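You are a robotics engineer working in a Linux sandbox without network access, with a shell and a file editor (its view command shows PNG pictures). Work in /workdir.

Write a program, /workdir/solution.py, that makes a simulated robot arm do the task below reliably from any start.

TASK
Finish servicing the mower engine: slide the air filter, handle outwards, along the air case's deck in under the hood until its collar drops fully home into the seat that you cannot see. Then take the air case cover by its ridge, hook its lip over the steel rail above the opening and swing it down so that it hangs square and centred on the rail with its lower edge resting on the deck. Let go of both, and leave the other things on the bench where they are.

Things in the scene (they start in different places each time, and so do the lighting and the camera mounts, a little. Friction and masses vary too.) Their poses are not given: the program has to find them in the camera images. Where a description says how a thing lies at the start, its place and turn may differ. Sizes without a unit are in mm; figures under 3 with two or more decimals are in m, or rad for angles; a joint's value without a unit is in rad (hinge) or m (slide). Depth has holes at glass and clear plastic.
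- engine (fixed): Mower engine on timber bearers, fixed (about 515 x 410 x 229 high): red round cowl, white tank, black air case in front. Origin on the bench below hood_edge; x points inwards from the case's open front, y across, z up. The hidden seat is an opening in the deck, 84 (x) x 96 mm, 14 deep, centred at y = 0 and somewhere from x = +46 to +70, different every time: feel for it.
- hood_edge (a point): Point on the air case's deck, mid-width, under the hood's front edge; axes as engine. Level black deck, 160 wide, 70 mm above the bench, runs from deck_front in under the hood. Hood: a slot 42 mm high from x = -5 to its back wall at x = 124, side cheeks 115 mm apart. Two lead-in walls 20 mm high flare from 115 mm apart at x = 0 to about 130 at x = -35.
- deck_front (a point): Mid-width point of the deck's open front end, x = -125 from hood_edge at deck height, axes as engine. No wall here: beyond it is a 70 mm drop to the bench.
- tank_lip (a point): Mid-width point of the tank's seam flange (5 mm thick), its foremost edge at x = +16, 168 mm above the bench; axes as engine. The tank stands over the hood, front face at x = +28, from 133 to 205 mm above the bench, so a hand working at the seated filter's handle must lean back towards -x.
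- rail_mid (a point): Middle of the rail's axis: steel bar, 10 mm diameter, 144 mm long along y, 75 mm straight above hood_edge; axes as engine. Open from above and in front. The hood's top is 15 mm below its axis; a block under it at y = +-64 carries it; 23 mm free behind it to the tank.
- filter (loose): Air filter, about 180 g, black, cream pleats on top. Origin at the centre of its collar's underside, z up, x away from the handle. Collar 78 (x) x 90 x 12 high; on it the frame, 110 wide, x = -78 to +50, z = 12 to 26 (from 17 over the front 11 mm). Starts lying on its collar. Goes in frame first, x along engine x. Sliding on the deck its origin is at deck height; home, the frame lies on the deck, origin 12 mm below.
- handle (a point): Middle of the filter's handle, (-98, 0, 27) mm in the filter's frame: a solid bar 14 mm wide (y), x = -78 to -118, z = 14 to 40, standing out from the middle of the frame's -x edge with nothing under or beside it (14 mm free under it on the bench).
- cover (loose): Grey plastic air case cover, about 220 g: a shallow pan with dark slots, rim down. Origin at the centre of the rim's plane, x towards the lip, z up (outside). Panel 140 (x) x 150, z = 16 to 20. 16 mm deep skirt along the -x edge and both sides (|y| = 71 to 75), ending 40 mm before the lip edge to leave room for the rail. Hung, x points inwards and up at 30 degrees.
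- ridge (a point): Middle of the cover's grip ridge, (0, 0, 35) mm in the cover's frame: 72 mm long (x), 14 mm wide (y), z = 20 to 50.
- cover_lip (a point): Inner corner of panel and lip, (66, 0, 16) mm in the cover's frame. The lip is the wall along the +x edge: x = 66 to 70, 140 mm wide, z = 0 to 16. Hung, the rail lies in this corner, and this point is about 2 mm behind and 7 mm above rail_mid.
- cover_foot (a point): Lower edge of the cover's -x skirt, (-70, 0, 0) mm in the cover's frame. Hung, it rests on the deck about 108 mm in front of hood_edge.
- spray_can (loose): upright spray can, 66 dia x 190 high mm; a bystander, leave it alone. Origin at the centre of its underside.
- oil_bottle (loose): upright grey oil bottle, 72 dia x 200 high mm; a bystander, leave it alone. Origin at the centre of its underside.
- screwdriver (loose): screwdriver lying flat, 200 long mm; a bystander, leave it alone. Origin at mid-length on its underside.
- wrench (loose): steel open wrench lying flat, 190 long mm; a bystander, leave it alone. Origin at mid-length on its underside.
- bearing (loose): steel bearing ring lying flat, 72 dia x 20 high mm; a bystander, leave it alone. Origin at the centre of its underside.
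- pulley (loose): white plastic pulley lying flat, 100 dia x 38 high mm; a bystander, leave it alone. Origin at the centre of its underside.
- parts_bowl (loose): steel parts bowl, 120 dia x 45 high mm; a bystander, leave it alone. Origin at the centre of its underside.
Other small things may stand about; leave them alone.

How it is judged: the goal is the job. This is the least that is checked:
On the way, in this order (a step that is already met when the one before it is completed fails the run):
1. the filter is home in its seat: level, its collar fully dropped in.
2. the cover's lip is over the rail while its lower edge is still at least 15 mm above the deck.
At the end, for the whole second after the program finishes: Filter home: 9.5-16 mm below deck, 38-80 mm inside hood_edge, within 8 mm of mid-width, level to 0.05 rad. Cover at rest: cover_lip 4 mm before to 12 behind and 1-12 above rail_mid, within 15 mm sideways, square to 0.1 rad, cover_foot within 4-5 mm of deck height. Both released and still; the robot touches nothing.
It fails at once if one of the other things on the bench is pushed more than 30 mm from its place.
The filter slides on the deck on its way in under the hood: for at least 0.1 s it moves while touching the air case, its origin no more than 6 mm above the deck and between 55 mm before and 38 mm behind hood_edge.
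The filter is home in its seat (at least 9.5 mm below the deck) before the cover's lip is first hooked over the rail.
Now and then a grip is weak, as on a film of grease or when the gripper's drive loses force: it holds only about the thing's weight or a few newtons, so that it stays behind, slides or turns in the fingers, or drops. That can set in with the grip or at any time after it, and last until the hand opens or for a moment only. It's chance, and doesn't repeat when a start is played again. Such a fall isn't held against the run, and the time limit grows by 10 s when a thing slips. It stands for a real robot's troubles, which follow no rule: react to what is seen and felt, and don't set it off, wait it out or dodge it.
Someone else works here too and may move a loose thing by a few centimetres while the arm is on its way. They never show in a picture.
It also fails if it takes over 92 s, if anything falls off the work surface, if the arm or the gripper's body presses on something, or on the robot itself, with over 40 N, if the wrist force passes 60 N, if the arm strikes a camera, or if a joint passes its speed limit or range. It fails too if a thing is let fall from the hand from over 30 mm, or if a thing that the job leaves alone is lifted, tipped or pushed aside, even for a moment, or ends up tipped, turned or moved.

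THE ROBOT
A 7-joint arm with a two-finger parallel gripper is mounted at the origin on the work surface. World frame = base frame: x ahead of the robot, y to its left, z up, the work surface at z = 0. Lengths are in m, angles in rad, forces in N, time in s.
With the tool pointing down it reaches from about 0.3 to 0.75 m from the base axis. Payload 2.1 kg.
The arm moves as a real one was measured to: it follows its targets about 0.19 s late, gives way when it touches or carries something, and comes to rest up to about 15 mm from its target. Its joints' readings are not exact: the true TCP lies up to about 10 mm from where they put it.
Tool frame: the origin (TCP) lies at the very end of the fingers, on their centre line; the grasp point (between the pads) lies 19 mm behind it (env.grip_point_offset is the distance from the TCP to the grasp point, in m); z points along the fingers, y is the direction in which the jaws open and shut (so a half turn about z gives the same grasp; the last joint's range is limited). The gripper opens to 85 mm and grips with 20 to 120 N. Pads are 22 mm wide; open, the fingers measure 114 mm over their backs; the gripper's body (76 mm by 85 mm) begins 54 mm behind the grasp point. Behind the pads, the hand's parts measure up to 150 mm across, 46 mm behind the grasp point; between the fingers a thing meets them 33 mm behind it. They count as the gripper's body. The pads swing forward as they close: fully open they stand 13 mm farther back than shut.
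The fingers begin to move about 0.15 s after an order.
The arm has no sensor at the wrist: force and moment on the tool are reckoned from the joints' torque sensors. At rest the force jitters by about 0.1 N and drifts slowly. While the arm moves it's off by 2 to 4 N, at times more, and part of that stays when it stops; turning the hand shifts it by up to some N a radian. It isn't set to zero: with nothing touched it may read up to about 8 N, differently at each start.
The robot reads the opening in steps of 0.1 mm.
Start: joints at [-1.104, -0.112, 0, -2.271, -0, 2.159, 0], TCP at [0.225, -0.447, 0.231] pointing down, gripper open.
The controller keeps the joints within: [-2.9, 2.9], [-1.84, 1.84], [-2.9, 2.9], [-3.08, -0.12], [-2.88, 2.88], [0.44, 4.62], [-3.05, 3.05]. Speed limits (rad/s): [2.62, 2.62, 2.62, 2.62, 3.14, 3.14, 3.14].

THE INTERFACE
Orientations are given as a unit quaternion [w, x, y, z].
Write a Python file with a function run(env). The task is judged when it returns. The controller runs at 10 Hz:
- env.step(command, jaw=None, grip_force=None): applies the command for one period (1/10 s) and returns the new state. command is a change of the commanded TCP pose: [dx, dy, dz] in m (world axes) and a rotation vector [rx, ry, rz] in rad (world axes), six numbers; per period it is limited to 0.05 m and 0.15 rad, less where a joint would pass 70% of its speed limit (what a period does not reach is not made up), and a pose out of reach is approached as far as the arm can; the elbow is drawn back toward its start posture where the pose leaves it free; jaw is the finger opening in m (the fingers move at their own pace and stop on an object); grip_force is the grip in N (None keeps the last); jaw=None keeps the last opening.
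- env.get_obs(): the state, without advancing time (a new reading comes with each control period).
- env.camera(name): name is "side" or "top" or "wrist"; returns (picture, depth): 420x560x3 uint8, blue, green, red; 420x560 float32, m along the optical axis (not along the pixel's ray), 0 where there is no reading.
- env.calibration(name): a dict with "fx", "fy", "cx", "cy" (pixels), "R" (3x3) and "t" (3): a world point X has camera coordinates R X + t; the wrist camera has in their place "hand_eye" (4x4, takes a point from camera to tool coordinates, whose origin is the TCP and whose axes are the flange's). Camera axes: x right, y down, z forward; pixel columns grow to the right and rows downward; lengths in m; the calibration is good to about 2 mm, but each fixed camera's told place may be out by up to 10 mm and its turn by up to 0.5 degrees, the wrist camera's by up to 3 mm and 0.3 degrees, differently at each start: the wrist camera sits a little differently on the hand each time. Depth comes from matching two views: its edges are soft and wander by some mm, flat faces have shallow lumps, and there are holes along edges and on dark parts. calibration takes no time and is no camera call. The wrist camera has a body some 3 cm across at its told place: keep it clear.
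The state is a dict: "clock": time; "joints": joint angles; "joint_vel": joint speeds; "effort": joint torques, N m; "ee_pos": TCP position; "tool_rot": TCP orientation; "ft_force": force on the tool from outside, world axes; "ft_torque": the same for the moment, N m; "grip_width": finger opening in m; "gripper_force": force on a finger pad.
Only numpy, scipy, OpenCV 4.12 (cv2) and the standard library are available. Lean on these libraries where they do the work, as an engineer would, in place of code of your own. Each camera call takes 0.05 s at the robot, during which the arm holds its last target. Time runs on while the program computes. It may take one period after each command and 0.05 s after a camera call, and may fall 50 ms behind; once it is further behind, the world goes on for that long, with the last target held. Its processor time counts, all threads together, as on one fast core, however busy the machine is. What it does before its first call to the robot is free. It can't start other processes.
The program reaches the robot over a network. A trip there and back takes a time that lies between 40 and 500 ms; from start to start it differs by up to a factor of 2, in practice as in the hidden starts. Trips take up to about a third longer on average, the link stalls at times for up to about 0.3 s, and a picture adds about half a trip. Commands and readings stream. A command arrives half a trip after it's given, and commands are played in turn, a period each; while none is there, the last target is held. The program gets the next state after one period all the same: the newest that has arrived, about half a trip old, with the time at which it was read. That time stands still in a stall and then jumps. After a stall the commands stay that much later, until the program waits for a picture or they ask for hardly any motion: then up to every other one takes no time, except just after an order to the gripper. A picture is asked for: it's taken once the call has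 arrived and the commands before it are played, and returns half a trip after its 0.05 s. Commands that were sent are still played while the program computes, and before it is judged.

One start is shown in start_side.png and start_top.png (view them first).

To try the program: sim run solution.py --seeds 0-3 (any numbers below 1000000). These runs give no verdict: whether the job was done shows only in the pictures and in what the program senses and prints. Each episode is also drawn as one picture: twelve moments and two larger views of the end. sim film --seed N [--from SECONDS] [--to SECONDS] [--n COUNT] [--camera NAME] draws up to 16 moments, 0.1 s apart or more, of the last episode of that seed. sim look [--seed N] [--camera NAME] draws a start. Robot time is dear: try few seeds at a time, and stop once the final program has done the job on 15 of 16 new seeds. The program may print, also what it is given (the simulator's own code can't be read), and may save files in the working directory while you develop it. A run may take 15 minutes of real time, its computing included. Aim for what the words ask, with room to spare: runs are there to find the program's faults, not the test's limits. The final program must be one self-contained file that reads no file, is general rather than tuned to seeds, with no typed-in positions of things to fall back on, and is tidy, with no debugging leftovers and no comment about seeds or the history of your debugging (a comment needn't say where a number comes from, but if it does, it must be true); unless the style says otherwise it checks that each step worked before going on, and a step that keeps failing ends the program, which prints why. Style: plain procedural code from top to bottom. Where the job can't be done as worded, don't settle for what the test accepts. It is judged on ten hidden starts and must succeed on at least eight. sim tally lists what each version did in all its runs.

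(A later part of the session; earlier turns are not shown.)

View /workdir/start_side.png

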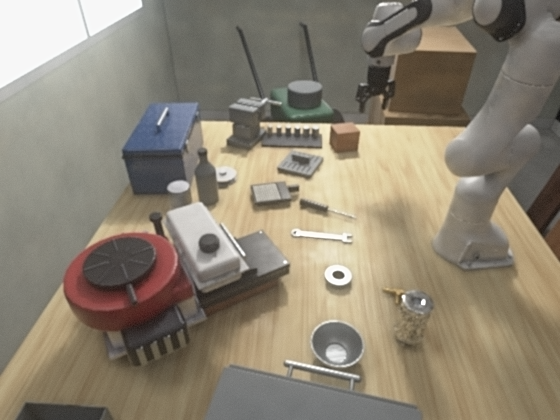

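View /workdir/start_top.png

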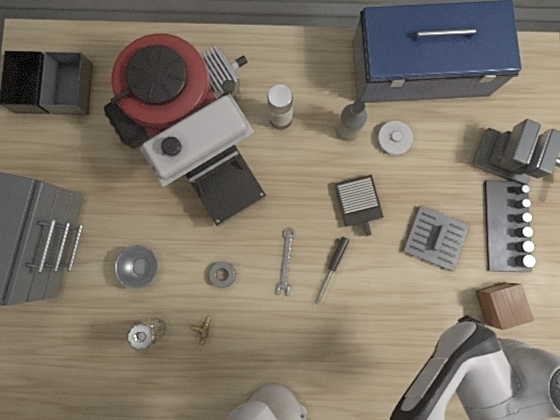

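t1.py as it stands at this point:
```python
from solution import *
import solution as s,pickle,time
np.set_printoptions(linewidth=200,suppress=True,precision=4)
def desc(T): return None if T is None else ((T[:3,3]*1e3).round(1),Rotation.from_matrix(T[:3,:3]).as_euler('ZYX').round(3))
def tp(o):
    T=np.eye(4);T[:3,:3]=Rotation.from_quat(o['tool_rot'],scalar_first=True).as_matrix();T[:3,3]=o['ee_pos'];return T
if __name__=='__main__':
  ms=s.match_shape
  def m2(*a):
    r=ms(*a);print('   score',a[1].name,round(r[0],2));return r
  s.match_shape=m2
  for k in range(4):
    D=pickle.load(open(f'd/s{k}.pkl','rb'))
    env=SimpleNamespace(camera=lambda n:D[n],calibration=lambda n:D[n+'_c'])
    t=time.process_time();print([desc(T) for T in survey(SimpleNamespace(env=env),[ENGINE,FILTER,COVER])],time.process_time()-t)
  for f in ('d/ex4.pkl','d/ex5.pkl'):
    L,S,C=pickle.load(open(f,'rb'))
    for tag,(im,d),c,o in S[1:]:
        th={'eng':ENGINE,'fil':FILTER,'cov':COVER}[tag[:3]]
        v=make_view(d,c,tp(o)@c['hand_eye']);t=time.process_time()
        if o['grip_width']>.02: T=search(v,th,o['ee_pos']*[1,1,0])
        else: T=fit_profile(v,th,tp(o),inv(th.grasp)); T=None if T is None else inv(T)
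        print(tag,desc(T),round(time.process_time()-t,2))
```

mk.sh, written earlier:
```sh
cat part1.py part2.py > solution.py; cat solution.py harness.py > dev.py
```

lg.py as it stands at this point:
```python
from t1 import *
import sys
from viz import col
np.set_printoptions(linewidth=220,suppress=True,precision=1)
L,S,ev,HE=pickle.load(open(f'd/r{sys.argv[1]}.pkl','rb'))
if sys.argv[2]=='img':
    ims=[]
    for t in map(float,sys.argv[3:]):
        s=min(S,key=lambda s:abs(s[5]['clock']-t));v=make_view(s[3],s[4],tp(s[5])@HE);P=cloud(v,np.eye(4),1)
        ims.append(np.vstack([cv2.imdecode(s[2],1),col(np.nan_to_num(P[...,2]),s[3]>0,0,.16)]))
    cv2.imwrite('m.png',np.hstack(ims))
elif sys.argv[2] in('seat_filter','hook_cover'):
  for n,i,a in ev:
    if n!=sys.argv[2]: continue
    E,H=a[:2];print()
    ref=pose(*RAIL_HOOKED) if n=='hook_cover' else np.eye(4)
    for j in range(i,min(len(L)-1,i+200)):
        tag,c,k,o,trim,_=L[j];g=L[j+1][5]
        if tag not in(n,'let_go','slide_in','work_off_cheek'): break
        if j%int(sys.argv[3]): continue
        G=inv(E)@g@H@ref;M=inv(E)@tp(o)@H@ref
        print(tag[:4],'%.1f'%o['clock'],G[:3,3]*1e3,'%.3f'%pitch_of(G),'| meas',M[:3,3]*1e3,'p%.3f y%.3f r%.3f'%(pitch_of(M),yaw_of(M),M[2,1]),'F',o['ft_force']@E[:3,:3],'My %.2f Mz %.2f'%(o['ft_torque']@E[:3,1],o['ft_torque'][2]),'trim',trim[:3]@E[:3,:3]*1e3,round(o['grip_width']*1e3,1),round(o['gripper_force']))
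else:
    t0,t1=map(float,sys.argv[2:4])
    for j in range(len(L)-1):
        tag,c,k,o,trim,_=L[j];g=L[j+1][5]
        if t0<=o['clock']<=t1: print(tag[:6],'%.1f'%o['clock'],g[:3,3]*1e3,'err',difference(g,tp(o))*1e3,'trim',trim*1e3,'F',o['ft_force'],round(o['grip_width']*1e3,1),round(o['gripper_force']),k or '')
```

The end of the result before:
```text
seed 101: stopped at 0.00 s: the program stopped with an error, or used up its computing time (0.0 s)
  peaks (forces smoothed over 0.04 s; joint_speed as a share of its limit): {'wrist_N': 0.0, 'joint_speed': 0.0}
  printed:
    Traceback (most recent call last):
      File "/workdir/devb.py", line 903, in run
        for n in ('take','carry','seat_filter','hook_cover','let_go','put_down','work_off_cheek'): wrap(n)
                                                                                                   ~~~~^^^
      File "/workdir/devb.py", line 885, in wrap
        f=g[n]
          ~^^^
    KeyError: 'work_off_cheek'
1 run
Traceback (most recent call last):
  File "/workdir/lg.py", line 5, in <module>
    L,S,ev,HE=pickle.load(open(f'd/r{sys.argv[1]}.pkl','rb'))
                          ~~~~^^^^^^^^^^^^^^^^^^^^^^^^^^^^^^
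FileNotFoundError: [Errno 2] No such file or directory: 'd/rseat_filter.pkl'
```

```bash
cd /workdir && sed -i "s/,'work_off_cheek'//" harness.py lg.py && sh mk.sh; (cat solution.py; echo "BIAS=0.0"; cat bias.py harness.py) > devb.py;  sim run devb.py --seeds 101 | tee o.txt; N=$(grep -o 'log [0-9]*' o.txt | cut -d' ' -f2); python3 lg.py $N seat_filter 2 | sed -n '14,70p'
```

```text
seed 101: ran (32.72 s, 0.78 s of it while the program computed)
  peaks (forces smoothed over 0.04 s; joint_speed as a share of its limit): {'wrist_N': 13.38, 'joint_speed': 0.26}
  printed:
    log 36
      0.1 calibrate_wrist_camera [-0.8  1.   0. ]
      5.0 measure_engine [ 619.9   99.7   74.6 | y0.691 p0.001 r-0.015]
      7.3 find filter[ 447.2 -322.2    3.9 | y0.379 p-0.010 r-0.016]
     12.5 check_grip ('[-102.6   -0.0   24.1 | y0.000 p0.168 r3.142]', 11.3, 100)
     12.5 half_way ('bow', np.float64(0.0), 'room', np.float64(0.233))
     13.1 check_grip ('[-102.5   -0.0   24.2 | y0.000 p0.174 r3.142]', 11.3, 100)
     13.8 check_grip ('[-102.5   -0.0   24.1 | y0.000 p0.176 r3.142]', 11.3, 100)
     15.0 check_grip ('[-102.5   -0.0   24.0 | y0.000 p0.178 r3.142]', 11.3, 100)
     16.3 check_grip ('[-102.5   -0.0   24.1 | y0.000 p0.175 r3.142]', 11.3, 100)
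     19.6 slide_in [ -54.3   -2.1   -1.3 | y-0.004 p-0.051 r-0.005]
     19.6 a corner of the filter has caught on a cheek; stepping aside
     26.9 slide_in [  57.3    2.7  -10.9 | y-0.003 p-0.044 r0.011]
     28.1 check_grip ('[-102.7   -0.0   24.1 | y0.000 p0.145 r3.142]', 11.3, 101)
     31.4 filter_is_home (True, '[  55.8    0.9  -11.9 | y0.003 p-0.002 r0.000]')
     31.4 the filter is home, 56 mm under the hood and 11.9 mm below the deck
seed 101 drawn, picture: /workdir/pics/film_42_101.png
1 run
slid 18.9 [-62.    0.   -2.2] -0.050 | meas [-71.7   0.6   1.8] p-0.051 y0.000 r-0.001 F [-5.3 -5.3 -1.5] My -0.12 Mz -1.53 trim [ 6.1 -7.   3.5] 11.3 100
slid 19.1 [-55.   -0.   -4.4] -0.050 | meas [-64.3  -0.8   1.3] p-0.049 y-0.001 r-0.002 F [-5.  -5.9 -2.6] My 0.25 Mz -1.59 trim [ 6.1 -7.1  3.5] 11.3 100
slid 19.3 [-48.    0.   -6.1] -0.050 | meas [-56.6  -1.7   0.7] p-0.047 y-0.001 r-0.004 F [-6.  -4.6 -0.9] My -0.08 Mz -1.35 trim [ 6.1 -6.8  3.5] 11.3 100
slid 19.5 [-41.    0.   -6.3] -0.050 | meas [-54.4  -2.   -1.3] p-0.050 y-0.003 r-0.004 F [-11.3  -4.5   3.8] My 1.07 Mz -1.63 trim [ 6.1 -6.2  3.5] 11.3 100
seat 19.7 [-37.5   0.   -6.4] -0.050 | meas [-54.1  -2.   -1.4] p-0.052 y-0.005 r-0.006 F [-14.7  -3.3   3.9] My 2.14 Mz -1.52 trim [ 6.1 -5.6  3.5] 11.3 101
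seat 19.9 [-37.5   0.   -6.4] -0.050 | meas [-54.   -1.8  -1.7] p-0.054 y-0.007 r-0.007 F [-15.2  -3.3   5.1] My 2.20 Mz -1.50 trim [ 6.1 -5.6  3.5] 11.3 101
slid 20.1 [-42.9   0.2  -5.2] -0.050 | meas [-54.   -1.8  -1.7] p-0.054 y-0.007 r-0.007 F [-14.5  -3.2   5. ] My 2.06 Mz -1.48 trim [ 5.7 -5.2  3.2] 11.3 101
slid 20.2 [-56.3   0.8  -2.1] -0.050 | meas [-54.1  -1.9  -1.8] p-0.054 y-0.007 r-0.007 F [-12.1  -1.8   4.7] My 1.29 Mz -1.39 trim [ 4.5 -4.2  2.6] 11.3 101
slid 20.5 [-73.8   1.5   1.8] -0.050 | meas [-54.7  -2.8  -1.7] p-0.054 y-0.009 r-0.008 F [-5.3 -1.7  2.9] My -0.24 Mz -0.92 trim [ 3.1 -2.8  1.8] 11.3 100
slid 20.6 [-91.2   2.2   5.7] -0.050 | meas [-58.8  -3.7   0.1] p-0.053 y-0.004 r-0.010 F [-2.  -4.3  1.2] My -0.86 Mz -1.26 trim [ 1.6 -1.5  0.9] 11.3 100
slid 20.9 [-104.6    2.8    8.7] -0.050 | meas [-76.9  -6.2   0.6] p-0.055 y-0.009 r-0.008 F [-3.2 -6.8 -0.5] My -0.42 Mz -1.71 trim [ 0.5 -0.4  0.3] 11.3 100
slid 21.1 [-110.     3.     9.9] -0.050 | meas [-94.7  -5.6   1.4] p-0.058 y-0.011 r-0.006 F [-3.4 -5.7 -3.2] My 0.27 Mz -1.45 trim [0. 0. 0.] 11.3 100
slid 21.3 [-104.8    3.     9.2] -0.050 | meas [-104.8   -3.     1.9] p-0.059 y-0.010 r-0.006 F [-1.9 -6.4 -2.6] My 0.35 Mz -1.46 trim [0. 0. 0.] 11.3 100
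slid 21.5 [-95.2   3.    7.7] -0.050 | meas [-105.7   -2.3    2. ] p-0.060 y-0.010 r-0.006 F [-2.8 -7.2 -1.7] My 0.18 Mz -1.64 trim [0. 0. 0.] 11.3 100
slid 21.7 [-90.    3.    6.9] -0.050 | meas [-103.5    0.3    2.2] p-0.059 y-0.003 r-0.006 F [-3.6 -5.6 -2.3] My 0.15 Mz -1.42 trim [0. 0. 0.] 11.3 100
slid 21.9 [-90.    3.    6.9] -0.050 | meas [-99.5   3.8   2.5] p-0.058 y0.006 r-0.006 F [-4.5 -5.7 -3.4] My 0.25 Mz -1.59 trim [0. 0. 0.] 11.3 100
slid 22.1 [-90.    3.    6.9] -0.050 | meas [-98.1   4.3   2.4] p-0.058 y0.009 r-0.006 F [-5.7 -6.  -1.9] My -0.14 Mz -1.72 trim [0. 0. 0.] 11.3 100
slid 22.3 [-90.    3.    6.9] -0.050 | meas [-98.    4.3   2.4] p-0.058 y0.009 r-0.006 F [-5.5 -6.2 -2.1] My -0.07 Mz -1.70 trim [ 7.8 -0.6  3.7] 11.3 100
slid 22.5 [-90.    3.    6.9] -0.050 | meas [-94.    3.5   4.5] p-0.053 y0.008 r-0.007 F [-4.9 -5.8 -3.1] My 0.11 Mz -1.63 trim [ 7.8 -0.6  3.7] 11.3 100
slid 22.6 [-90.    3.    6.9] -0.050 | meas [-89.8   3.1   5.9] p-0.049 y0.008 r-0.007 F [-4.  -5.7 -2.4] My 0.03 Mz -1.52 trim [ 7.8 -0.6  3.7] 11.3 100
slid 22.9 [-86.5   3.    5.8] -0.050 | meas [-89.5   3.3   5.4] p-0.049 y0.008 r-0.006 F [-4.2 -5.6 -2.6] My 0.06 Mz -1.51 trim [ 7.8 -0.6  3.7] 11.3 100
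slid 23.1 [-79.5   3.    3.5] -0.050 | meas [-87.9   3.5   5.1] p-0.049 y0.008 r-0.006 F [-4.3 -5.1 -2.5] My 0.14 Mz -1.42 trim [ 7.8 -0.7  3.7] 11.3 100
slid 23.3 [-72.5   3.    1.3] -0.050 | meas [-82.    4.2   3.9] p-0.049 y0.006 r-0.003 F [-5.6 -6.3 -3.6] My 0.16 Mz -1.74 trim [ 7.8 -0.9  3.7] 11.3 100
slid 23.5 [-65.5   3.   -1. ] -0.050 | meas [-75.1   4.3   1.8] p-0.049 y0.003 r-0.001 F [-5.7 -6.8 -2.8] My 0.07 Mz -1.84 trim [ 7.8 -1.3  3.7] 11.3 100
slid 23.7 [-58.5   3.   -3.3] -0.050 | meas [-67.7   2.9   1.6] p-0.047 y0.001 r-0.000 F [-4.5 -5.8 -2.1] My 0.15 Mz -1.52 trim [ 7.8 -1.5  3.7] 11.3 100
slid 23.9 [-51.5   3.   -5.6] -0.050 | meas [-60.9   2.    1. ] p-0.045 y-0.001 r0.000 F [-6.9 -6.1 -0.9] My -0.20 Mz -1.81 trim [ 7.8 -1.4  3.7] 11.3 100
slid 24.1 [-44.5   3.   -6.2] -0.050 | meas [-53.3   1.3   0.5] p-0.043 y-0.003 r0.001 F [-5.3 -6.9  0.2] My -0.22 Mz -1.86 trim [ 7.8 -1.1  3.7] 11.3 100
slid 24.3 [-37.5   3.   -6.4] -0.050 | meas [-45.4   1.1   0.4] p-0.041 y-0.004 r0.001 F [-5.3 -5.6 -0.5] My -0.06 Mz -1.57 trim [ 7.8 -0.5  3.7] 11.3 100
slid 24.5 [-29.    3.   -6.6] -0.050 | meas [-37.8   1.5   0.4] p-0.038 y-0.005 r0.001 F [-5.  -5.3  0.1] My -0.20 Mz -1.47 trim [ 7.8 -0.2  3.7] 11.3 100
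slid 24.7 [-19.    3.   -6.8] -0.050 | meas [-29.7   2.    0.5] p-0.035 y-0.006 r0.002 F [-5.  -6.5 -1.1] My 0.01 Mz -1.71 trim [ 7.8 -0.2  3.7] 11.3 100
slid 24.9 [-9.   3.  -7.2] -0.050 | meas [-19.1   2.4   0.3] p-0.031 y-0.007 r0.002 F [-3.5 -5.9 -0.9] My 0.14 Mz -1.49 trim [ 7.8 -0.2  3.7] 11.3 100
slid 25.1 [ 1.   3.  -8.3] -0.050 | meas [-7.7  2.4  0.1] p-0.026 y-0.008 r0.002 F [-5.7 -6.1 -0.1] My -0.21 Mz -1.76 trim [ 7.8 -0.2  3.7] 11.3 100
slid 25.3 [11.   3.  -9.5] -0.050 | meas [ 2.3  2.1 -0.2] p-0.024 y-0.009 r0.001 F [-5.  -6.4 -0. ] My -0.06 Mz -1.71 trim [ 7.8 -0.2  3.7] 11.3 100
slid 25.5 [ 21.    3.  -10.7] -0.050 | meas [12.4  1.7 -0.4] p-0.023 y-0.009 r0.001 F [-4.7 -6.1  1. ] My -0.10 Mz -1.59 trim [ 7.8 -0.2  3.7] 11.3 100
slid 25.7 [ 31.    3.  -11.8] -0.050 | meas [23.   1.4 -0.6] p-0.022 y-0.009 r0.000 F [-5.7 -5.2  1.8] My -0.27 Mz -1.49 trim [ 7.8 -0.2  3.7] 11.3 100
slid 25.9 [ 39.5   3.  -12.8] -0.050 | meas [32.7  1.2 -0.7] p-0.021 y-0.009 r0.000 F [-4.9 -6.2  0.9] My 0.11 Mz -1.56 trim [ 7.8 -0.2  3.7] 11.3 100
slid 26.1 [ 46.5   3.  -13.6] -0.050 | meas [42.   0.9 -0.8] p-0.020 y-0.009 r0.000 F [-4.  -5.7  2.4] My 0.09 Mz -1.41 trim [ 7.8 -0.2  3.7] 11.3 100
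slid 26.3 [ 53.5   3.  -14.1] -0.050 | meas [49.5  0.6 -1.3] p-0.020 y-0.009 r0.000 F [-7.  -6.4  0.3] My 0.21 Mz -1.76 trim [ 7.8 -0.2  3.7] 11.3 100
slid 26.5 [ 60.5   3.  -14.1] -0.050 | meas [53.9  2.8 -6.2] p-0.028 y-0.008 r0.006 F [-3.2 -6.2 -3.1] My 0.35 Mz -1.52 trim [ 7.8 -0.2  3.7] 11.3 100
slid 26.6 [ 67.5   3.  -14.1] -0.050 | meas [ 57.1   2.9 -12.2] p-0.036 y-0.006 r0.009 F [-8.9 -6.6  1.8] My 1.39 Mz -1.34 trim [ 7.8 -0.2  3.7] 11.3 100
slid 26.9 [ 74.5   3.  -14.1] -0.050 | meas [ 57.3   2.7 -10.9] p-0.044 y-0.003 r0.011 F [-10.7  -6.3   0.5] My 2.21 Mz -1.35 trim [ 7.8 -0.2  3.7] 11.3 100
seat 27.1 [ 70.1   2.2 -15.9] -0.041 | meas [ 57.2   2.7 -11.2] p-0.052 y-0.003 r0.014 F [-14.   -5.7   2.7] My 2.73 Mz -1.29 trim [ 7.8 -0.2  3.7] 11.3 100
seat 27.2 [ 61.8   0.8 -19.2] -0.025 | meas [ 57.    2.6 -11.6] p-0.053 y-0.003 r0.014 F [-11.2  -5.6   3.2] My 1.95 Mz -1.26 trim [ 7.8 -0.2  3.7] 11.3 100
seat 27.5 [ 57.3   0.  -21. ] -0.017 | meas [ 56.8   2.1 -12.6] p-0.050 y-0.004 r0.012 F [-9.1 -3.2  2.7] My 1.33 Mz -1.06 trim [ 7.8 -0.2  3.7] 11.3 100
seat 27.7 [ 57.3   0.  -21. ] -0.017 | meas [ 56.8   1.4 -14.1] p-0.037 y-0.006 r0.006 F [-9.3 -3.   2.8] My 0.84 Mz -1.08 trim [ 7.8 -0.2  3.7] 11.3 101
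seat 27.9 [ 57.3   0.  -21. ] -0.017 | meas [ 56.9   1.3 -14.3] p-0.034 y-0.006 r0.006 F [-9.4 -3.6  3.8] My 0.78 Mz -1.17 trim [ 7.8 -0.2  3.7] 11.3 101
let_ 28.2 [ 63.2  -0.8 -15.9] -0.015 | meas [ 56.9   1.3 -14.3] p-0.034 y-0.006 r0.006 F [-9.3 -3.4  3.8] My 0.79 Mz -1.17 trim [0. 0. 0.] 11.3 101
let_ 28.4 [ 56.9   1.3 -14.3] -0.034 | meas [ 56.9   1.3 -14.3] p-0.034 y-0.006 r0.006 F [-9.2 -3.6  3.9] My 0.75 Mz -1.18 trim [0. 0. 0.] 11.3 101
let_ 28.6 [ 56.9   1.3 -14.3] -0.034 | meas [ 56.8   1.3 -14.3] p-0.034 y-0.006 r0.006 F [-8.8 -3.9  3.7] My 0.64 Mz -1.18 trim [0. 0. 0.] 11.3 101
let_ 28.8 [ 56.9   1.3 -14.3] -0.034 | meas [ 56.8   1.4 -14.4] p-0.034 y-0.006 r0.006 F [-3.4 -6.8 -1.2] My 0.07 Mz -1.69 trim [0. 0. 0.] 27.2 0
let_ 28.9 [ 56.5   1.3 -11.5] -0.034 | meas [ 56.7   1.4 -14.4] p-0.034 y-0.006 r0.006 F [-3.6 -7.1 -0.8] My 0.02 Mz -1.72 trim [0. 0. 0.] 43.3 0
let_ 29.2 [54.1  1.2  5.2] -0.034 | meas [ 56.8   1.4 -14.4] p-0.034 y-0.006 r0.006 F [-4.3 -6.9 -1.3] My -0.04 Mz -1.76 trim [0. 0. 0.] 45.0 0
let_ 29.4 [51.2  1.1 25.4] -0.034 | meas [ 56.8   1.3 -14.2] p-0.034 y-0.006 r0.006 F [-4.6 -6.  -2. ] My 0.04 Mz -1.66 trim [0. 0. 0.] 45.0 0
let_ 29.6 [49.8  1.1 35.2] -0.034 | meas [57.8  0.6 -4.9] p-0.029 y-0.006 r0.003 F [-2.9 -4.7 -3.9] My 0.57 Mz -1.23 trim [0. 0. 0.] 45.0 0
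```

```bash
cd /workdir && (cat solution.py; echo "BIAS=0.006"; cat bias.py harness.py) > devb.py;  sim run devb.py --seeds 24 | grep -v check_grip
```

```text
seed 24: ran (31.86 s, 0.96 s of it while the program computed)
  peaks (forces smoothed over 0.04 s; joint_speed as a share of its limit): {'wrist_N': 14.77, 'joint_speed': 0.29}; upsets: ['filter was moved 35 mm at 3.1 s']
  printed:
    log 37
      0.1 calibrate_wrist_camera [ 2.5 -1.4  0. ]
      5.0 measure_engine [ 565.7  234.7   73.9 | y0.659 p0.003 r-0.015]
      6.6 find filter[ 478.9  -19.2    2.8 | y0.546 p-0.002 r-0.022]
     11.8 half_way ('bow', np.float64(0.0), 'room', np.float64(0.258))
     18.1 slide_in [ -54.1   -3.2   -1.1 | y0.005 p-0.047 r-0.008]
     18.1 a corner of the filter has caught on a cheek; stepping aside
     25.7 slide_in [  62.7   -3.4  -11.2 | y-0.008 p-0.048 r0.017]
     30.5 filter_is_home (True, '[  62.4    2.1  -12.1 | y0.003 p-0.004 r-0.003]')
     30.5 the filter is home, 62 mm under the hood and 12.1 mm below the deck
seed 24 drawn, picture: /workdir/pics/film_43_24.png
1 run
```

```bash
cd /workdir && md5sum solution.py && sim run solution.py --seeds 200-203
```

```text
d79115a2f0917561ff9256ef3a6d11a5  solution.py
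seed 200: ran (48.69 s, 0.83 s of it while the program computed)
  peaks (forces smoothed over 0.04 s; joint_speed as a share of its limit): {'wrist_N': 17.81, 'joint_speed': 0.26}
  printed:
    the filter is home, 63 mm under the hood and 12.2 mm below the deck
    the cover hangs with its lip 2.0 mm behind, 6.8 mm above and -0.6 mm left of mid-rail
seed 201: ran (51.23 s, 0.81 s of it while the program computed)
  peaks (forces smoothed over 0.04 s; joint_speed as a share of its limit): {'wrist_N': 13.75, 'joint_speed': 0.4}
  printed:
    the filter is home, 65 mm under the hood and 11.9 mm below the deck
    the cover hangs with its lip 1.4 mm behind, 6.9 mm above and 5.5 mm left of mid-rail
seed 202: ran (48.32 s, 0.74 s of it while the program computed)
  peaks (forces smoothed over 0.04 s; joint_speed as a share of its limit): {'wrist_N': 13.96, 'joint_speed': 0.44}
  printed:
    the filter is home, 56 mm under the hood and 12.3 mm below the deck
    the cover hangs with its lip 1.8 mm behind, 6.8 mm above and 5.1 mm left of mid-rail
seed 203: ran (50.63 s, 0.98 s of it while the program computed)
  peaks (forces smoothed over 0.04 s; joint_speed as a share of its limit): {'wrist_N': 14.13, 'joint_speed': 0.3}; upsets: ['filter was moved 23 mm at 6.5 s']
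  printed:
    the filter is home, 56 mm under the hood and 12.3 mm below the deck
    the cover hangs with its lip 1.5 mm behind, 6.8 mm above and 2.2 mm left of mid-rail
seed 200 drawn, picture: /workdir/pics/film_47_200.png
seed 201 drawn, picture: /workdir/pics/film_47_201.png
seed 202 drawn, picture: /workdir/pics/film_47_202.png
seed 203 drawn, picture: /workdir/pics/film_47_203.png
4 run
```

```bash
cd /workdir && sim run solution.py --seeds 204-207
```

View /workdir/pics/film_47_201.png

```text
seed 204: ran (51.48 s, 0.78 s of it while the program computed)
  peaks (forces smoothed over 0.04 s; joint_speed as a share of its limit): {'wrist_N': 14.25, 'joint_speed': 0.44}
  printed:
    the filter is home, 49 mm under the hood and 12.4 mm below the deck
    the cover hangs with its lip 1.8 mm behind, 7.0 mm above and 5.3 mm left of mid-rail
seed 205: ran (48.7 s, 0.92 s of it while the program computed)
  peaks (forces smoothed over 0.04 s; joint_speed as a share of its limit): {'wrist_N': 12.88, 'joint_speed': 0.45}; upsets: ['filter was moved 21 mm at 6.2 s']
  printed:
    the filter is home, 59 mm under the hood and 12.2 mm below the deck
    the cover hangs with its lip 1.6 mm behind, 6.7 mm above and 4.1 mm left of mid-rail
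seed 206: ran (73.66 s, 0.82 s of it while the program computed)
  peaks (forces smoothed over 0.04 s; joint_speed as a share of its limit): {'wrist_N': 14.78, 'joint_speed': 0.34}; upsets: ['filter was moved 22 mm at 5.9 s']
  printed:
    no good grip on the filter
    the filter is home, 70 mm under the hood and 11.6 mm below the deck
    no good grip on the cover
    no good grip on the cover
    the cover hangs with its lip 1.7 mm behind, 6.6 mm above and 3.8 mm left of mid-rail
seed 207: ran (58.83 s, 0.84 s of it while the program computed)
  peaks (forces smoothed over 0.04 s; joint_speed as a share of its limit): {'wrist_N': 13.59, 'joint_speed': 0.44}; upsets: ['filter was moved 16 mm at 2.6 s']
  printed:
    the filter is home, 68 mm under the hood and 11.3 mm below the deck
    no good grip on the cover
    the cover hangs with its lip 1.3 mm behind, 7.0 mm above and 5.1 mm left of mid-rail
seed 204 drawn, picture: /workdir/pics/film_51_204.png
seed 205 drawn, picture: /workdir/pics/film_51_205.png
seed 206 drawn, picture: /workdir/pics/film_51_206.png
seed 207 drawn, picture: /workdir/pics/film_51_207.png
4 run
```

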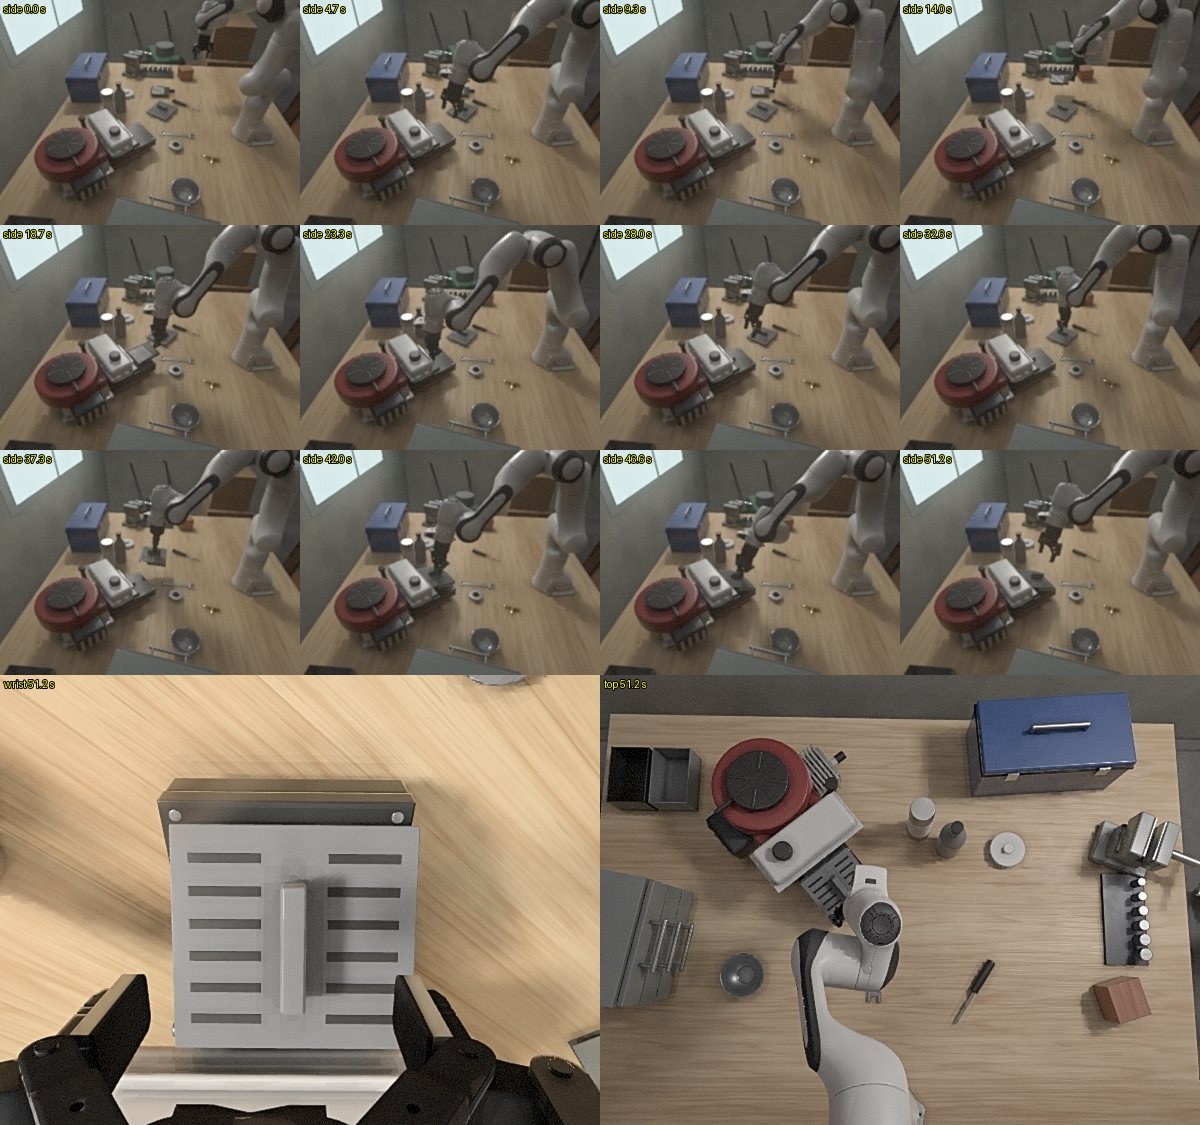

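```bash
cd /workdir && python3 lg.py 34 36.8 39.6 | cut -c1-40,130-260; python3 lg.py 34 hook_cover 2; cat > gk.py <<'E'
from t1 import *
for k in range(8,38):
    try: L,S,ev,HE=pickle.load(open(f'd/r{k}.pkl','rb'))
    except Exception as e: continue
    for j in range(len(L)-14):
        if L[j][0]=='take' and L[j][2].get('jaw')==0.0 and L[j-1][2].get('jaw')!=0.0:
            print(k,'%.1f'%L[j][3]['clock'],' '.join('%.1f/%d'%(l[3]['grip_width']*1e3,l[3]['gripper_force']) for l in L[j+3:j+13]),L[j+8][0])
E
python3 gk.py
```

```text
take 36.8 [482.8 -22.6  97.3] err [  2.6
take 36.9 [482.8 -22.6  97.3] err [  2.50.2] 45.0 0 
take 37.0 [482.8 -22.6  97.3] err [  1.70.6] 45.0 0 
take 37.1 [482.8 -22.6  97.3] err [-0.2 5.0 0 
take 37.2 [482.8 -22.6  97.3] err [-1.1 5.0 0 
take 37.3 [482.8 -22.6  97.3] err [-1.4 5.0 0 
take 37.4 [482.8 -22.6  97.3] err [-1.4 5.0 0 {'jaw': 0.0}
take 37.5 [482.8 -22.6  97.3] err [-1.5 5.0 0 {'jaw': 0.0}
take 37.5 [482.8 -22.6  97.3] err [-1.5 3.6 0 {'jaw': 0.0}
take 37.7 [482.8 -22.6  97.3] err [-1.5 8.0 0 {'jaw': 0.0}
take 37.8 [482.8 -22.6  97.3] err [-1.7 1.3 100 {'jaw': 0.0}
take 37.9 [482.8 -22.6  97.3] err [-1.7 1.3 100 {'jaw': 0.0}
take 38.0 [485.4 -20.4  96.9] err [  0.90.2] 13.0 39 {'jaw': 0.0}
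let_go 38.3 [485.2 -20.6  97.3] err [  0
let_go 38.3 [484.8 -21.   97.9] err [ 0.
let_go 38.5 [484.6 -21.2  98.2] err [-0.
let_go 38.5 [484.6 -21.2  98.2] err [ 0.
let_go 38.6 [484.6 -21.2  98.2] err [-0.
let_go 38.8 [484.6 -21.2  98.2] err [-0.
let_go 38.9 [484.6 -21.2  98.2] err [ 0.045}
let_go 39.0 [484.6 -21.2  98.2] err [ 0.045}
let_go 39.0 [484.2 -21.5 101. ] err [-0.
let_go 39.1 [483.1 -22.2 108. ] err [-1.
let_go 39.2 [481.7 -23.2 117.6] err [-2.
let_go 39.4 [480.2 -24.2 128.1] err [-4.
let_go 39.5 [478.8 -25.1 137.7] err [-5.
let_go 39.6 [477.8 -25.8 144.7] err [-6.

hook 66.5 [ -6.3   0.  125.4] 0.262 | meas [-16.3   3.3 122.5] p0.236 y-0.013 r0.005 F [-3.5 -6.2 -4.1] My 0.46 Mz -1.42 trim [0. 0. 0.] 11.8 99
hook 66.7 [ -3.6   0.  115.5] 0.262 | meas [-15.7   2.9 119.7] p0.237 y-0.010 r0.004 F [-2.9 -6.1 -3.9] My 0.42 Mz -1.44 trim [0. 0. 0.] 11.8 99
hook 66.9 [ -0.9   0.  105.5] 0.262 | meas [-13.7   2.1 111.5] p0.237 y-0.010 r0.004 F [-2.9 -6.1 -3.3] My 0.32 Mz -1.41 trim [0. 0. 0.] 11.8 99
hook 67.1 [  0.3   0.  101. ] 0.262 | meas [-10.6   2.5 100.5] p0.236 y-0.009 r0.006 F [-3.3 -5.6 -4.5] My 0.42 Mz -1.36 trim [0. 0. 0.] 11.8 99
hook 67.3 [  0.3   0.  101. ] 0.262 | meas [-8.7  3.2 92.6] p0.235 y-0.009 r0.007 F [-2.7 -5.1 -2.9] My 0.19 Mz -1.18 trim [0. 0. 0.] 11.8 99
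hook 67.5 [  0.3   0.  101. ] 0.262 | meas [-8.5  3.  91.6] p0.235 y-0.009 r0.007 F [-2.9 -4.7 -2. ] My 0.04 Mz -1.18 trim [0. 0. 0.] 11.8 99
hook 67.7 [  0.3   0.  101. ] 0.262 | meas [-8.5  2.8 91.6] p0.235 y-0.009 r0.006 F [-2.7 -4.7 -2.4] My 0.14 Mz -1.11 trim [ 8.8 -3.3  7.5] 11.8 99
hook 67.9 [  0.3   0.  101. ] 0.262 | meas [-3.7  1.5 96.5] p0.251 y-0.004 r0.003 F [-3.5 -5.4 -3.4] My 0.23 Mz -1.35 trim [ 8.8 -3.3  7.5] 11.8 99
hook 68.1 [  0.3   0.  101. ] 0.262 | meas [  0.4  -0.  101.3] p0.262 y-0.001 r0.000 F [-3.4 -6.2 -5.5] My 0.65 Mz -1.46 trim [ 8.8 -3.3  7.5] 11.8 99
hook 68.3 [  0.5   0.  100.3] 0.262 | meas [  0.4  -0.1 101.5] p0.263 y-0.000 r-0.000 F [-3.5 -5.9 -5.2] My 0.65 Mz -1.43 trim [ 8.8 -3.3  7.5] 11.8 99
hook 68.5 [ 1.8 -0.  95.5] 0.262 | meas [  0.5  -0.  101.4] p0.263 y0.000 r0.000 F [-3.5 -5.9 -5.3] My 0.65 Mz -1.42 trim [ 8.8 -3.3  7.5] 11.8 99
hook 68.7 [ 3.8 -0.  88. ] 0.262 | meas [ 1.4  0.2 99.4] p0.264 y0.000 r0.000 F [-3.5 -5.7 -3.7] My 0.33 Mz -1.36 trim [ 8.8 -3.3  7.5] 11.8 99
hook 68.9 [ 5.9 -0.  80. ] 0.262 | meas [ 3.2  0.5 92.9] p0.264 y0.000 r0.001 F [-3.6 -5.  -3.6] My 0.29 Mz -1.31 trim [ 8.8 -3.3  7.5] 11.8 99
hook 69.1 [ 7.6  0.  73.6] 0.262 | meas [ 5.1  0.7 83.9] p0.264 y0.000 r0.001 F [-4.3 -7.4 -3.1] My 0.11 Mz -1.75 trim [ 8.8 -3.3  7.5] 11.8 99
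hook 69.3 [ 8.3 -0.  71. ] 0.262 | meas [ 6.4  0.7 76.8] p0.263 y0.000 r0.001 F [-5.9 -4.5  3.8] My 0.19 Mz -1.15 trim [ 8.8 -3.3  7.5] 11.8 100
hook 69.5 [ 8.3 -0.  71. ] 0.262 | meas [ 7.6 -0.3 77.5] p0.268 y0.001 r-0.001 F [-4.6 -5.   0.7] My 0.05 Mz -1.23 trim [ 8.8 -3.3  7.5] 11.8 100
hook 69.7 [ 8.3 -0.  71. ] 0.262 | meas [ 7.6 -0.3 77.6] p0.268 y0.001 r-0.001 F [-4.4 -5.1  0.3] My 0.09 Mz -1.23 trim [ 8.8 -3.3  7.5] 11.8 100
hook 70.0 [ 5.9 -0.  72.3] 0.260 | meas [ 7.6 -0.3 77.6] p0.268 y0.001 r-0.001 F [-4.6 -4.9  0.1] My 0.10 Mz -1.22 trim [ 8.8 -3.2  7.5] 11.8 100
hook 70.3 [ 2.  -0.  71.3] 0.260 | meas [ 7.6 -0.3 77.6] p0.268 y0.001 r-0.001 F [-3.9 -4.9 -0.1] My -0.07 Mz -1.23 trim [ 8.8 -3.1  7.5] 11.8 100
hook 70.4 [-1.8 -0.  70.3] 0.260 | meas [ 7.4 -0.7 77.6] p0.269 y0.001 r-0.001 F [-3.7 -4.8 -1.3] My 0.02 Mz -1.24 trim [ 8.8 -3.   7.5] 11.8 99
hook 70.7 [-5.7 -0.  69.2] 0.260 | meas [ 5.8 -2.2 77.1] p0.269 y0.002 r0.000 F [-3.  -4.6 -0.7] My 0.03 Mz -1.11 trim [ 8.8 -2.6  7.5] 11.8 99
hook 70.8 [-9.6 -0.  68.2] 0.260 | meas [ 5.1 -2.9 76.7] p0.271 y0.002 r-0.000 F [-3.  -4.6  0.4] My -0.08 Mz -1.11 trim [ 8.8 -1.9  7.5] 11.8 99
hook 71.0 [-13.4  -0.   67.2] 0.260 | meas [ 4.6 -3.4 76.4] p0.275 y0.002 r-0.000 F [-2.9 -3.9  2.6] My -0.36 Mz -0.96 trim [ 8.8 -0.9  7.5] 11.8 100
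hook 71.2 [-17.3  -0.   66.1] 0.260 | meas [ 2.6 -3.9 75.8] p0.277 y0.001 r-0.001 F [-2.7 -4.5  1.6] My -0.20 Mz -1.04 trim [8.8 0.2 7.5] 11.8 100
hook 71.5 [-19.2  -0.   65.6] 0.260 | meas [ 0.5 -4.  75.2] p0.280 y-0.001 r-0.002 F [ 1.1 -5.6 -0.2] My -0.79 Mz -1.24 trim [8.8 0.8 7.5] 11.8 100
hook 71.7 [-19.2  -0.   65.6] 0.260 | meas [ 0.5 -4.  75.3] p0.284 y-0.002 r-0.003 F [ 1.8 -6.5 -1.1] My -0.94 Mz -1.38 trim [8.8 0.8 7.5] 11.8 99
hook 71.8 [-19.2  -0.   65.6] 0.260 | meas [ 0.5 -4.  75.3] p0.285 y-0.002 r-0.004 F [ 1.5 -6.1 -1.4] My -0.93 Mz -1.31 trim [8.8 0.8 7.5] 11.8 99
hook 72.1 [-19.   -0.   65.3] 0.278 | meas [ 0.5 -4.  75.3] p0.285 y-0.002 r-0.004 F [ 1.8 -6.2 -1.4] My -0.92 Mz -1.32 trim [8.8 1.9 7.5] 11.8 99
hook 72.2 [-18.7  -0.   64.6] 0.312 | meas [ 0.5 -3.9 75.4] p0.290 y-0.002 r-0.004 F [ 0.8 -6.  -1.3] My -0.79 Mz -1.28 trim [8.8 3.1 7.5] 11.8 99
hook 72.4 [-18.3  -0.   64. ] 0.346 | meas [ 0.5 -3.7 75.2] p0.317 y-0.003 r-0.002 F [ 2.  -7.1  0.3] My -0.79 Mz -1.30 trim [8.8 4.3 7.5] 11.8 99
hook 72.6 [-17.9  -0.   63.3] 0.380 | meas [ 0.6 -3.4 75.1] p0.352 y-0.003 r-0.002 F [-0.5 -8.   0.4] My -0.93 Mz -1.50 trim [8.8 5.3 7.5] 11.8 100
hook 72.9 [-17.5  -0.   62.7] 0.415 | meas [ 0.6 -2.6 75.2] p0.391 y-0.003 r-0.002 F [ 0.2 -7.7  2.4] My -1.04 Mz -1.30 trim [8.8 6.3 7.5] 11.8 100
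hook 73.1 [-17.   -0.   62.1] 0.449 | meas [ 0.6 -0.5 75.1] p0.426 y-0.003 r-0.000 F [-0.8 -8.8  1.9] My -1.03 Mz -1.54 trim [8.8 6.9 7.5] 11.8 100
hook 73.2 [-16.6  -0.   61.5] 0.483 | meas [ 0.5  2.4 75.3] p0.459 y-0.003 r0.003 F [ 0.7 -8.4 -0.3] My -0.77 Mz -1.51 trim [8.8 6.8 7.5] 11.8 99
hook 73.5 [-16.3  -0.   61.2] 0.501 | meas [ 0.3  6.2 75.4] p0.495 y-0.003 r0.006 F [ 2.9 -7.  -2.1] My -0.28 Mz -1.17 trim [8.8 6.4 7.5] 11.8 99
hook 73.6 [-16.3  -0.   61.2] 0.501 | meas [ 0.1  7.2 75.3] p0.523 y-0.002 r0.008 F [ 3.4 -8.2 -2.4] My -0.81 Mz -1.46 trim [8.8 6.4 7.5] 11.8 99
hook 73.8 [-8.   7.  70.5] 0.527 | meas [-0.   7.3 75.8] p0.532 y-0.001 r0.007 F [-0.7 -6.8  0.1] My -0.11 Mz -1.39 trim [8.8 6.4 7.5] 11.8 100
let_ 74.1 [-2.1  7.2 74.5] 0.531 | meas [-0.   7.3 75.8] p0.533 y-0.001 r0.007 F [-0.5 -7.1  0. ] My -0.08 Mz -1.40 trim [0. 0. 0.] 11.8 100
let_ 74.2 [-0.   7.3 75.8] 0.532 | meas [-0.   7.3 75.9] p0.533 y-0.001 r0.007 F [-1.1 -7.1 -0.1] My -0.04 Mz -1.42 trim [0. 0. 0.] 11.8 100
let_ 74.5 [-0.   7.3 75.8] 0.532 | meas [ 0.   7.3 75.9] p0.533 y-0.001 r0.007 F [-1.4 -7.6 -2.2] My 0.15 Mz -1.43 trim [0. 0. 0.] 13.3 39
let_ 74.7 [-0.   7.3 75.8] 0.532 | meas [-0.   7.4 75.7] p0.532 y-0.001 r0.007 F [-3.6 -7.6 -1.5] My 0.32 Mz -1.39 trim [0. 0. 0.] 42.4 0
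let_ 74.8 [-5.   7.2 84.4] 0.532 | meas [-0.   7.4 75.7] p0.532 y-0.001 r0.007 F [-3.4 -7.7 -1.5] My 0.32 Mz -1.38 trim [0. 0. 0.] 45.0 0
let_ 75.0 [-15.3   7.1 102. ] 0.532 | meas [-0.2  7.1 75.8] p0.532 y-0.001 r0.007 F [-3.5 -7.1 -1.6] My 0.26 Mz -1.35 trim [0. 0. 0.] 45.0 0
let_ 75.2 [-23.8   6.9 116.6] 0.532 | meas [-2.8  2.6 82.4] p0.531 y0.006 r-0.003 F [-1.4 -5.4 -3.7] My 0.92 Mz -0.92 trim [0. 0. 0.] 45.0 0
let_ 75.5 [-25.2   6.9 119. ] 0.532 | meas [-10.1  -0.4 101. ] p0.535 y0.008 r-0.006 F [-2.  -6.  -2.9] My 0.74 Mz -1.00 trim [0. 0. 0.] 45.0 0
8 11.8 21.7/0 11.7/98 11.7/98 11.7/98 11.7/98 11.7/98 11.7/98 11.7/98 11.7/97 11.7/97 carry
8 26.6 19.2/0 11.8/98 11.8/98 11.8/98 11.8/98 11.8/98 11.8/98 11.8/98 11.8/97 11.8/97 carry
9 11.5 20.5/0 11.8/98 11.8/98 11.8/99 11.8/99 11.8/99 11.8/98 11.8/98 11.8/98 11.8/98 carry
9 32.9 41.4/0 28.0/0 12.4/70 11.9/99 11.9/99 11.9/99 11.9/99 11.9/99 11.9/99 11.9/99 carry
10 10.4 18.0/0 11.7/98 11.7/98 11.7/98 11.7/98 11.7/98 11.7/98 11.7/98 11.7/98 11.7/98 carry
10 30.7 26.8/0 12.5/74 12.0/99 12.0/100 12.0/100 12.0/100 12.0/99 12.0/99 12.0/99 12.0/99 carry
11 12.2 16.7/0 11.5/98 11.5/98 11.5/98 11.5/98 11.5/98 11.5/98 11.5/98 11.5/98 11.5/98 carry
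11 33.1 16.7/0 11.9/99 11.9/99 11.9/99 11.9/99 11.9/100 11.9/99 11.9/99 11.9/99 11.9/99 carry
12 12.2 24.2/0 11.3/100 11.3/99 11.3/99 11.3/99 11.3/99 11.3/99 11.3/99 11.3/99 11.3/99 carry
12 33.2 19.2/0 11.7/99 11.7/99 13.3/33 13.9/7 13.9/7 13.9/7 13.9/7 13.9/4 13.6/7 carry
12 42.8 19.2/0 11.7/99 11.7/99 11.7/99 11.7/99 11.7/99 11.7/99 11.7/99 11.7/99 11.7/99 carry
13 11.2 20.5/0 11.2/101 11.2/101 11.2/101 11.2/101 11.2/101 11.2/101 11.2/101 11.2/101 11.2/101 carry
13 25.1 18.0/0 11.2/101 11.2/101 11.2/101 11.2/101 11.2/101 11.2/101 11.2/100 11.2/100 11.2/100 carry
13 47.7 22.9/0 22.9/0 22.9/0 11.7/99 11.7/99 11.7/99 11.7/98 11.7/98 11.7/98 11.7/98 carry
13 62.8 24.2/0 11.7/99 11.7/99 11.7/99 11.7/99 11.7/99 11.7/99 11.7/99 11.7/99 11.7/99 carry
14 12.7 45.0/0 39.1/0 24.2/0 11.3/100 11.3/99 11.3/99 11.3/99 11.3/99 11.3/99 11.3/99 carry
14 24.1 25.4/0 12.3/60 11.3/99 11.3/99 11.3/99 11.3/99 11.3/99 11.3/99 11.3/99 11.3/99 carry
14 46.0 31.7/0 16.7/0 11.8/101 11.8/99 11.8/99 11.8/99 11.8/99 11.8/99 11.8/99 11.8/99 carry
14 64.9 21.7/0 11.5/98 11.5/98 11.5/98 11.5/98 11.5/98 11.5/97 11.5/97 11.5/97 11.5/97 carry
14 74.7 21.7/0 11.7/97 11.7/97 11.7/97 11.7/97 11.7/97 11.7/97 11.7/97 11.7/97 11.7/97 carry
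15 12.4 45.0/0 34.2/0 18.0/0 11.5/98 11.5/98 11.5/98 11.5/98 11.5/98 11.5/98 11.5/98 carry
15 25.0 16.7/0 11.3/99 11.3/99 11.3/99 11.3/99 11.3/99 11.3/99 11.3/99 11.3/99 11.3/99 carry
15 47.6 35.5/0 21.7/0 11.8/98 11.8/99 11.8/99 11.8/99 11.8/99 11.8/99 11.8/99 11.8/99 carry
16 12.7 25.4/0 11.3/100 11.3/99 11.3/99 11.3/99 11.3/99 11.3/99 11.3/99 11.3/99 11.3/99 carry
16 28.5 18.0/0 11.3/99 11.3/99 11.3/99 11.3/99 11.3/99 11.3/99 11.3/99 11.3/99 11.3/99 seat_filter
16 40.5 19.2/0 11.4/99 11.4/99 11.4/99 11.4/99 11.4/99 11.4/99 11.4/99 11.4/99 11.4/99 seat_filter
16 60.2 18.0/0 11.8/99 11.8/99 13.5/20 13.9/3 13.9/3 13.9/3 13.9/3 14.1/0 28.5/0 let_go
16 68.3 25.4/0 11.8/98 11.8/99 11.8/99 11.8/99 11.8/99 11.8/99 11.8/99 11.8/99 11.8/99 carry
17 10.9 37.9/0 37.9/0 11.5/98 11.5/98 13.0/43 13.0/43 13.0/43 13.0/42 11.4/102 11.4/102 carry
17 26.2 19.2/0 11.5/98 11.5/98 11.5/98 11.5/98 11.5/98 11.5/98 11.5/98 11.5/98 11.5/98 carry
17 47.5 20.5/0 11.9/99 11.9/99 11.9/99 11.9/100 11.9/100 11.9/99 11.9/99 11.9/99 11.9/99 carry
18 10.2 21.7/0 11.5/98 11.5/98 11.5/98 11.5/98 11.5/98 11.5/98 11.5/98 11.5/98 11.5/98 carry
19 11.2 18.0/0 11.2/101 11.2/101 11.2/101 11.2/101 11.2/101 11.2/100 11.2/100 11.2/100 11.2/100 carry
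19 35.1 16.7/0 11.2/101 11.2/101 11.2/101 11.2/101 11.2/101 11.2/101 11.2/100 11.2/100 11.2/100 seat_filter
19 57.2 25.4/0 12.3/58 11.2/101 11.2/101 11.2/101 11.2/101 11.2/101 11.2/101 11.2/100 11.2/100 seat_filter
20 11.3 16.7/0 11.2/101 11.2/101 11.2/101 11.2/101 11.2/101 11.2/101 11.2/100 11.2/100 11.2/100 carry
21 10.5 18.0/0 11.3/100 11.3/100 11.9/81 13.5/20 13.5/20 13.5/20 13.5/20 13.5/20 26.8/0 let_go
21 18.6 36.7/0 21.7/0 11.3/100 11.3/100 11.3/100 11.3/100 11.3/99 11.3/99 11.3/99 11.3/99 carry
22 11.6 18.0/0 11.0/101 11.0/101 11.0/101 11.0/101 11.0/101 11.0/100 11.0/100 11.0/100 11.0/100 carry
22 33.5 16.7/0 11.7/100 11.7/99 11.7/99 11.7/99 11.7/99 11.7/99 11.7/99 11.7/98 11.7/98 carry
23 12.0 22.9/0 11.3/100 11.3/100 11.3/100 11.3/100 11.3/100 11.3/100 11.3/99 11.3/99 11.3/99 carry
23 34.5 21.7/0 11.7/98 11.7/98 11.7/99 11.7/99 11.7/99 11.7/99 11.7/99 11.7/99 11.7/99 carry
24 10.9 40.3/0 26.8/0 11.5/87 11.2/100 11.2/100 11.2/100 11.2/100 11.2/100 11.2/100 11.2/100 carry
24 32.8 22.9/0 11.7/98 11.7/99 11.7/99 11.7/99 11.7/99 11.7/98 11.7/98 11.7/98 11.7/98 carry
25 11.3 33.0/0 18.0/0 11.3/99 11.3/99 13.9/4 13.9/4 13.9/4 13.9/4 13.9/4 25.9/0 let_go
25 19.5 26.8/0 13.1/27 11.3/99 11.3/99 11.3/99 11.3/99 11.3/99 11.3/99 11.3/99 11.3/99 carry
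25 40.2 18.0/0 11.8/99 11.8/99 11.8/99 11.8/99 11.8/99 11.8/99 11.8/99 11.8/99 11.8/99 carry
26 11.7 21.7/0 11.2/101 11.2/101 11.2/101 11.2/101 11.2/101 11.2/101 11.2/101 11.2/101 11.2/101 carry
26 33.8 40.3/0 25.4/0 11.7/95 11.7/99 11.7/99 11.7/99 11.7/99 11.7/98 11.7/98 11.7/98 carry
27 12.4 35.5/0 20.5/0 11.5/98 11.5/98 11.5/98 11.5/98 11.5/98 11.5/98 11.5/98 11.5/98 carry
27 35.0 22.9/0 11.9/99 11.9/99 11.9/99 11.9/100 11.9/99 11.9/99 11.9/99 11.9/99 11.9/99 carry
28 10.8 18.0/0 11.3/100 11.3/100 11.3/100 11.3/100 11.3/100 11.3/100 11.3/99 11.3/99 11.3/99 carry
29 12.2 18.0/0 11.3/100 11.3/100 11.3/100 11.3/100 11.3/100 11.3/100 11.3/100 11.3/100 11.3/100 carry
30 11.2 45.0/0 40.3/0 24.2/0 11.4/99 11.4/99 11.4/99 11.4/99 11.4/99 11.4/99 11.4/99 carry
31 12.0 19.2/0 11.5/98 11.5/98 11.5/98 11.5/98 11.5/98 11.5/98 11.5/98 11.5/98 11.5/98 carry
31 26.4 20.5/0 11.4/99 11.4/99 11.4/99 11.4/99 11.4/99 11.4/98 11.4/98 11.4/98 11.4/98 carry
31 40.0 25.4/0 25.4/0 11.4/98 11.4/98 11.4/98 11.4/98 11.4/98 11.4/98 11.4/98 11.4/98 carry
32 12.1 20.5/0 11.5/98 11.5/98 11.5/98 11.5/98 11.5/98 11.5/98 11.5/98 11.5/98 11.5/98 carry
32 25.7 19.2/0 11.4/99 11.4/98 11.4/98 11.4/98 11.4/98 11.4/98 11.4/98 11.4/98 11.4/98 seat_filter
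32 44.4 26.8/0 19.2/0 11.9/99 11.9/99 11.9/99 11.9/99 11.9/99 11.9/99 11.9/99 11.9/99 carry
33 11.0 39.1/0 24.2/0 11.0/102 11.0/101 11.0/101 11.0/101 11.0/101 11.0/100 11.0/100 11.0/100 carry
33 27.2 16.7/0 11.0/101 11.0/101 11.0/101 11.0/101 11.0/101 11.0/100 11.0/100 11.0/100 11.0/100 carry
33 52.3 36.7/0 24.2/0 11.5/98 11.5/99 11.5/99 11.5/99 11.5/98 11.5/98 11.5/98 11.5/98 carry
33 69.6 16.7/0 11.7/101 11.7/99 11.7/99 11.7/99 11.7/99 11.7/99 11.7/99 11.7/98 11.7/98 carry
34 11.8 18.0/0 11.3/99 11.3/99 11.3/99 11.3/99 11.3/99 11.3/99 11.3/99 11.3/99 11.3/99 carry
34 37.4 18.0/0 11.3/100 11.3/99 13.0/38 13.3/26 13.3/26 13.3/26 13.3/26 13.3/26 26.7/0 let_go
34 44.7 19.2/0 11.3/100 11.3/100 11.3/100 11.3/100 11.3/100 11.3/100 11.3/99 11.3/99 11.3/99 seat_filter
34 61.9 18.0/2 11.8/99 11.8/99 11.8/99 11.8/99 11.8/99 11.8/99 11.8/99 11.8/99 11.8/99 carry
35 11.8 18.0/0 11.3/100 11.3/100 11.3/100 11.3/99 11.3/99 11.3/99 11.3/99 11.3/99 11.3/99 carry
35 31.0 26.8/0 13.1/26 11.3/100 11.3/100 11.3/100 11.3/100 11.3/100 11.3/100 11.3/100 11.3/99 seat_filter
36 11.8 16.7/0 11.3/99 11.3/100 11.3/99 11.3/99 11.3/99 11.3/99 11.3/99 11.3/99 11.3/99 carry
37 11.1 18.0/0 11.5/98 11.5/98 11.5/98 11.5/98 11.5/98 11.5/98 11.5/98 11.5/98 11.5/98 carry
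```

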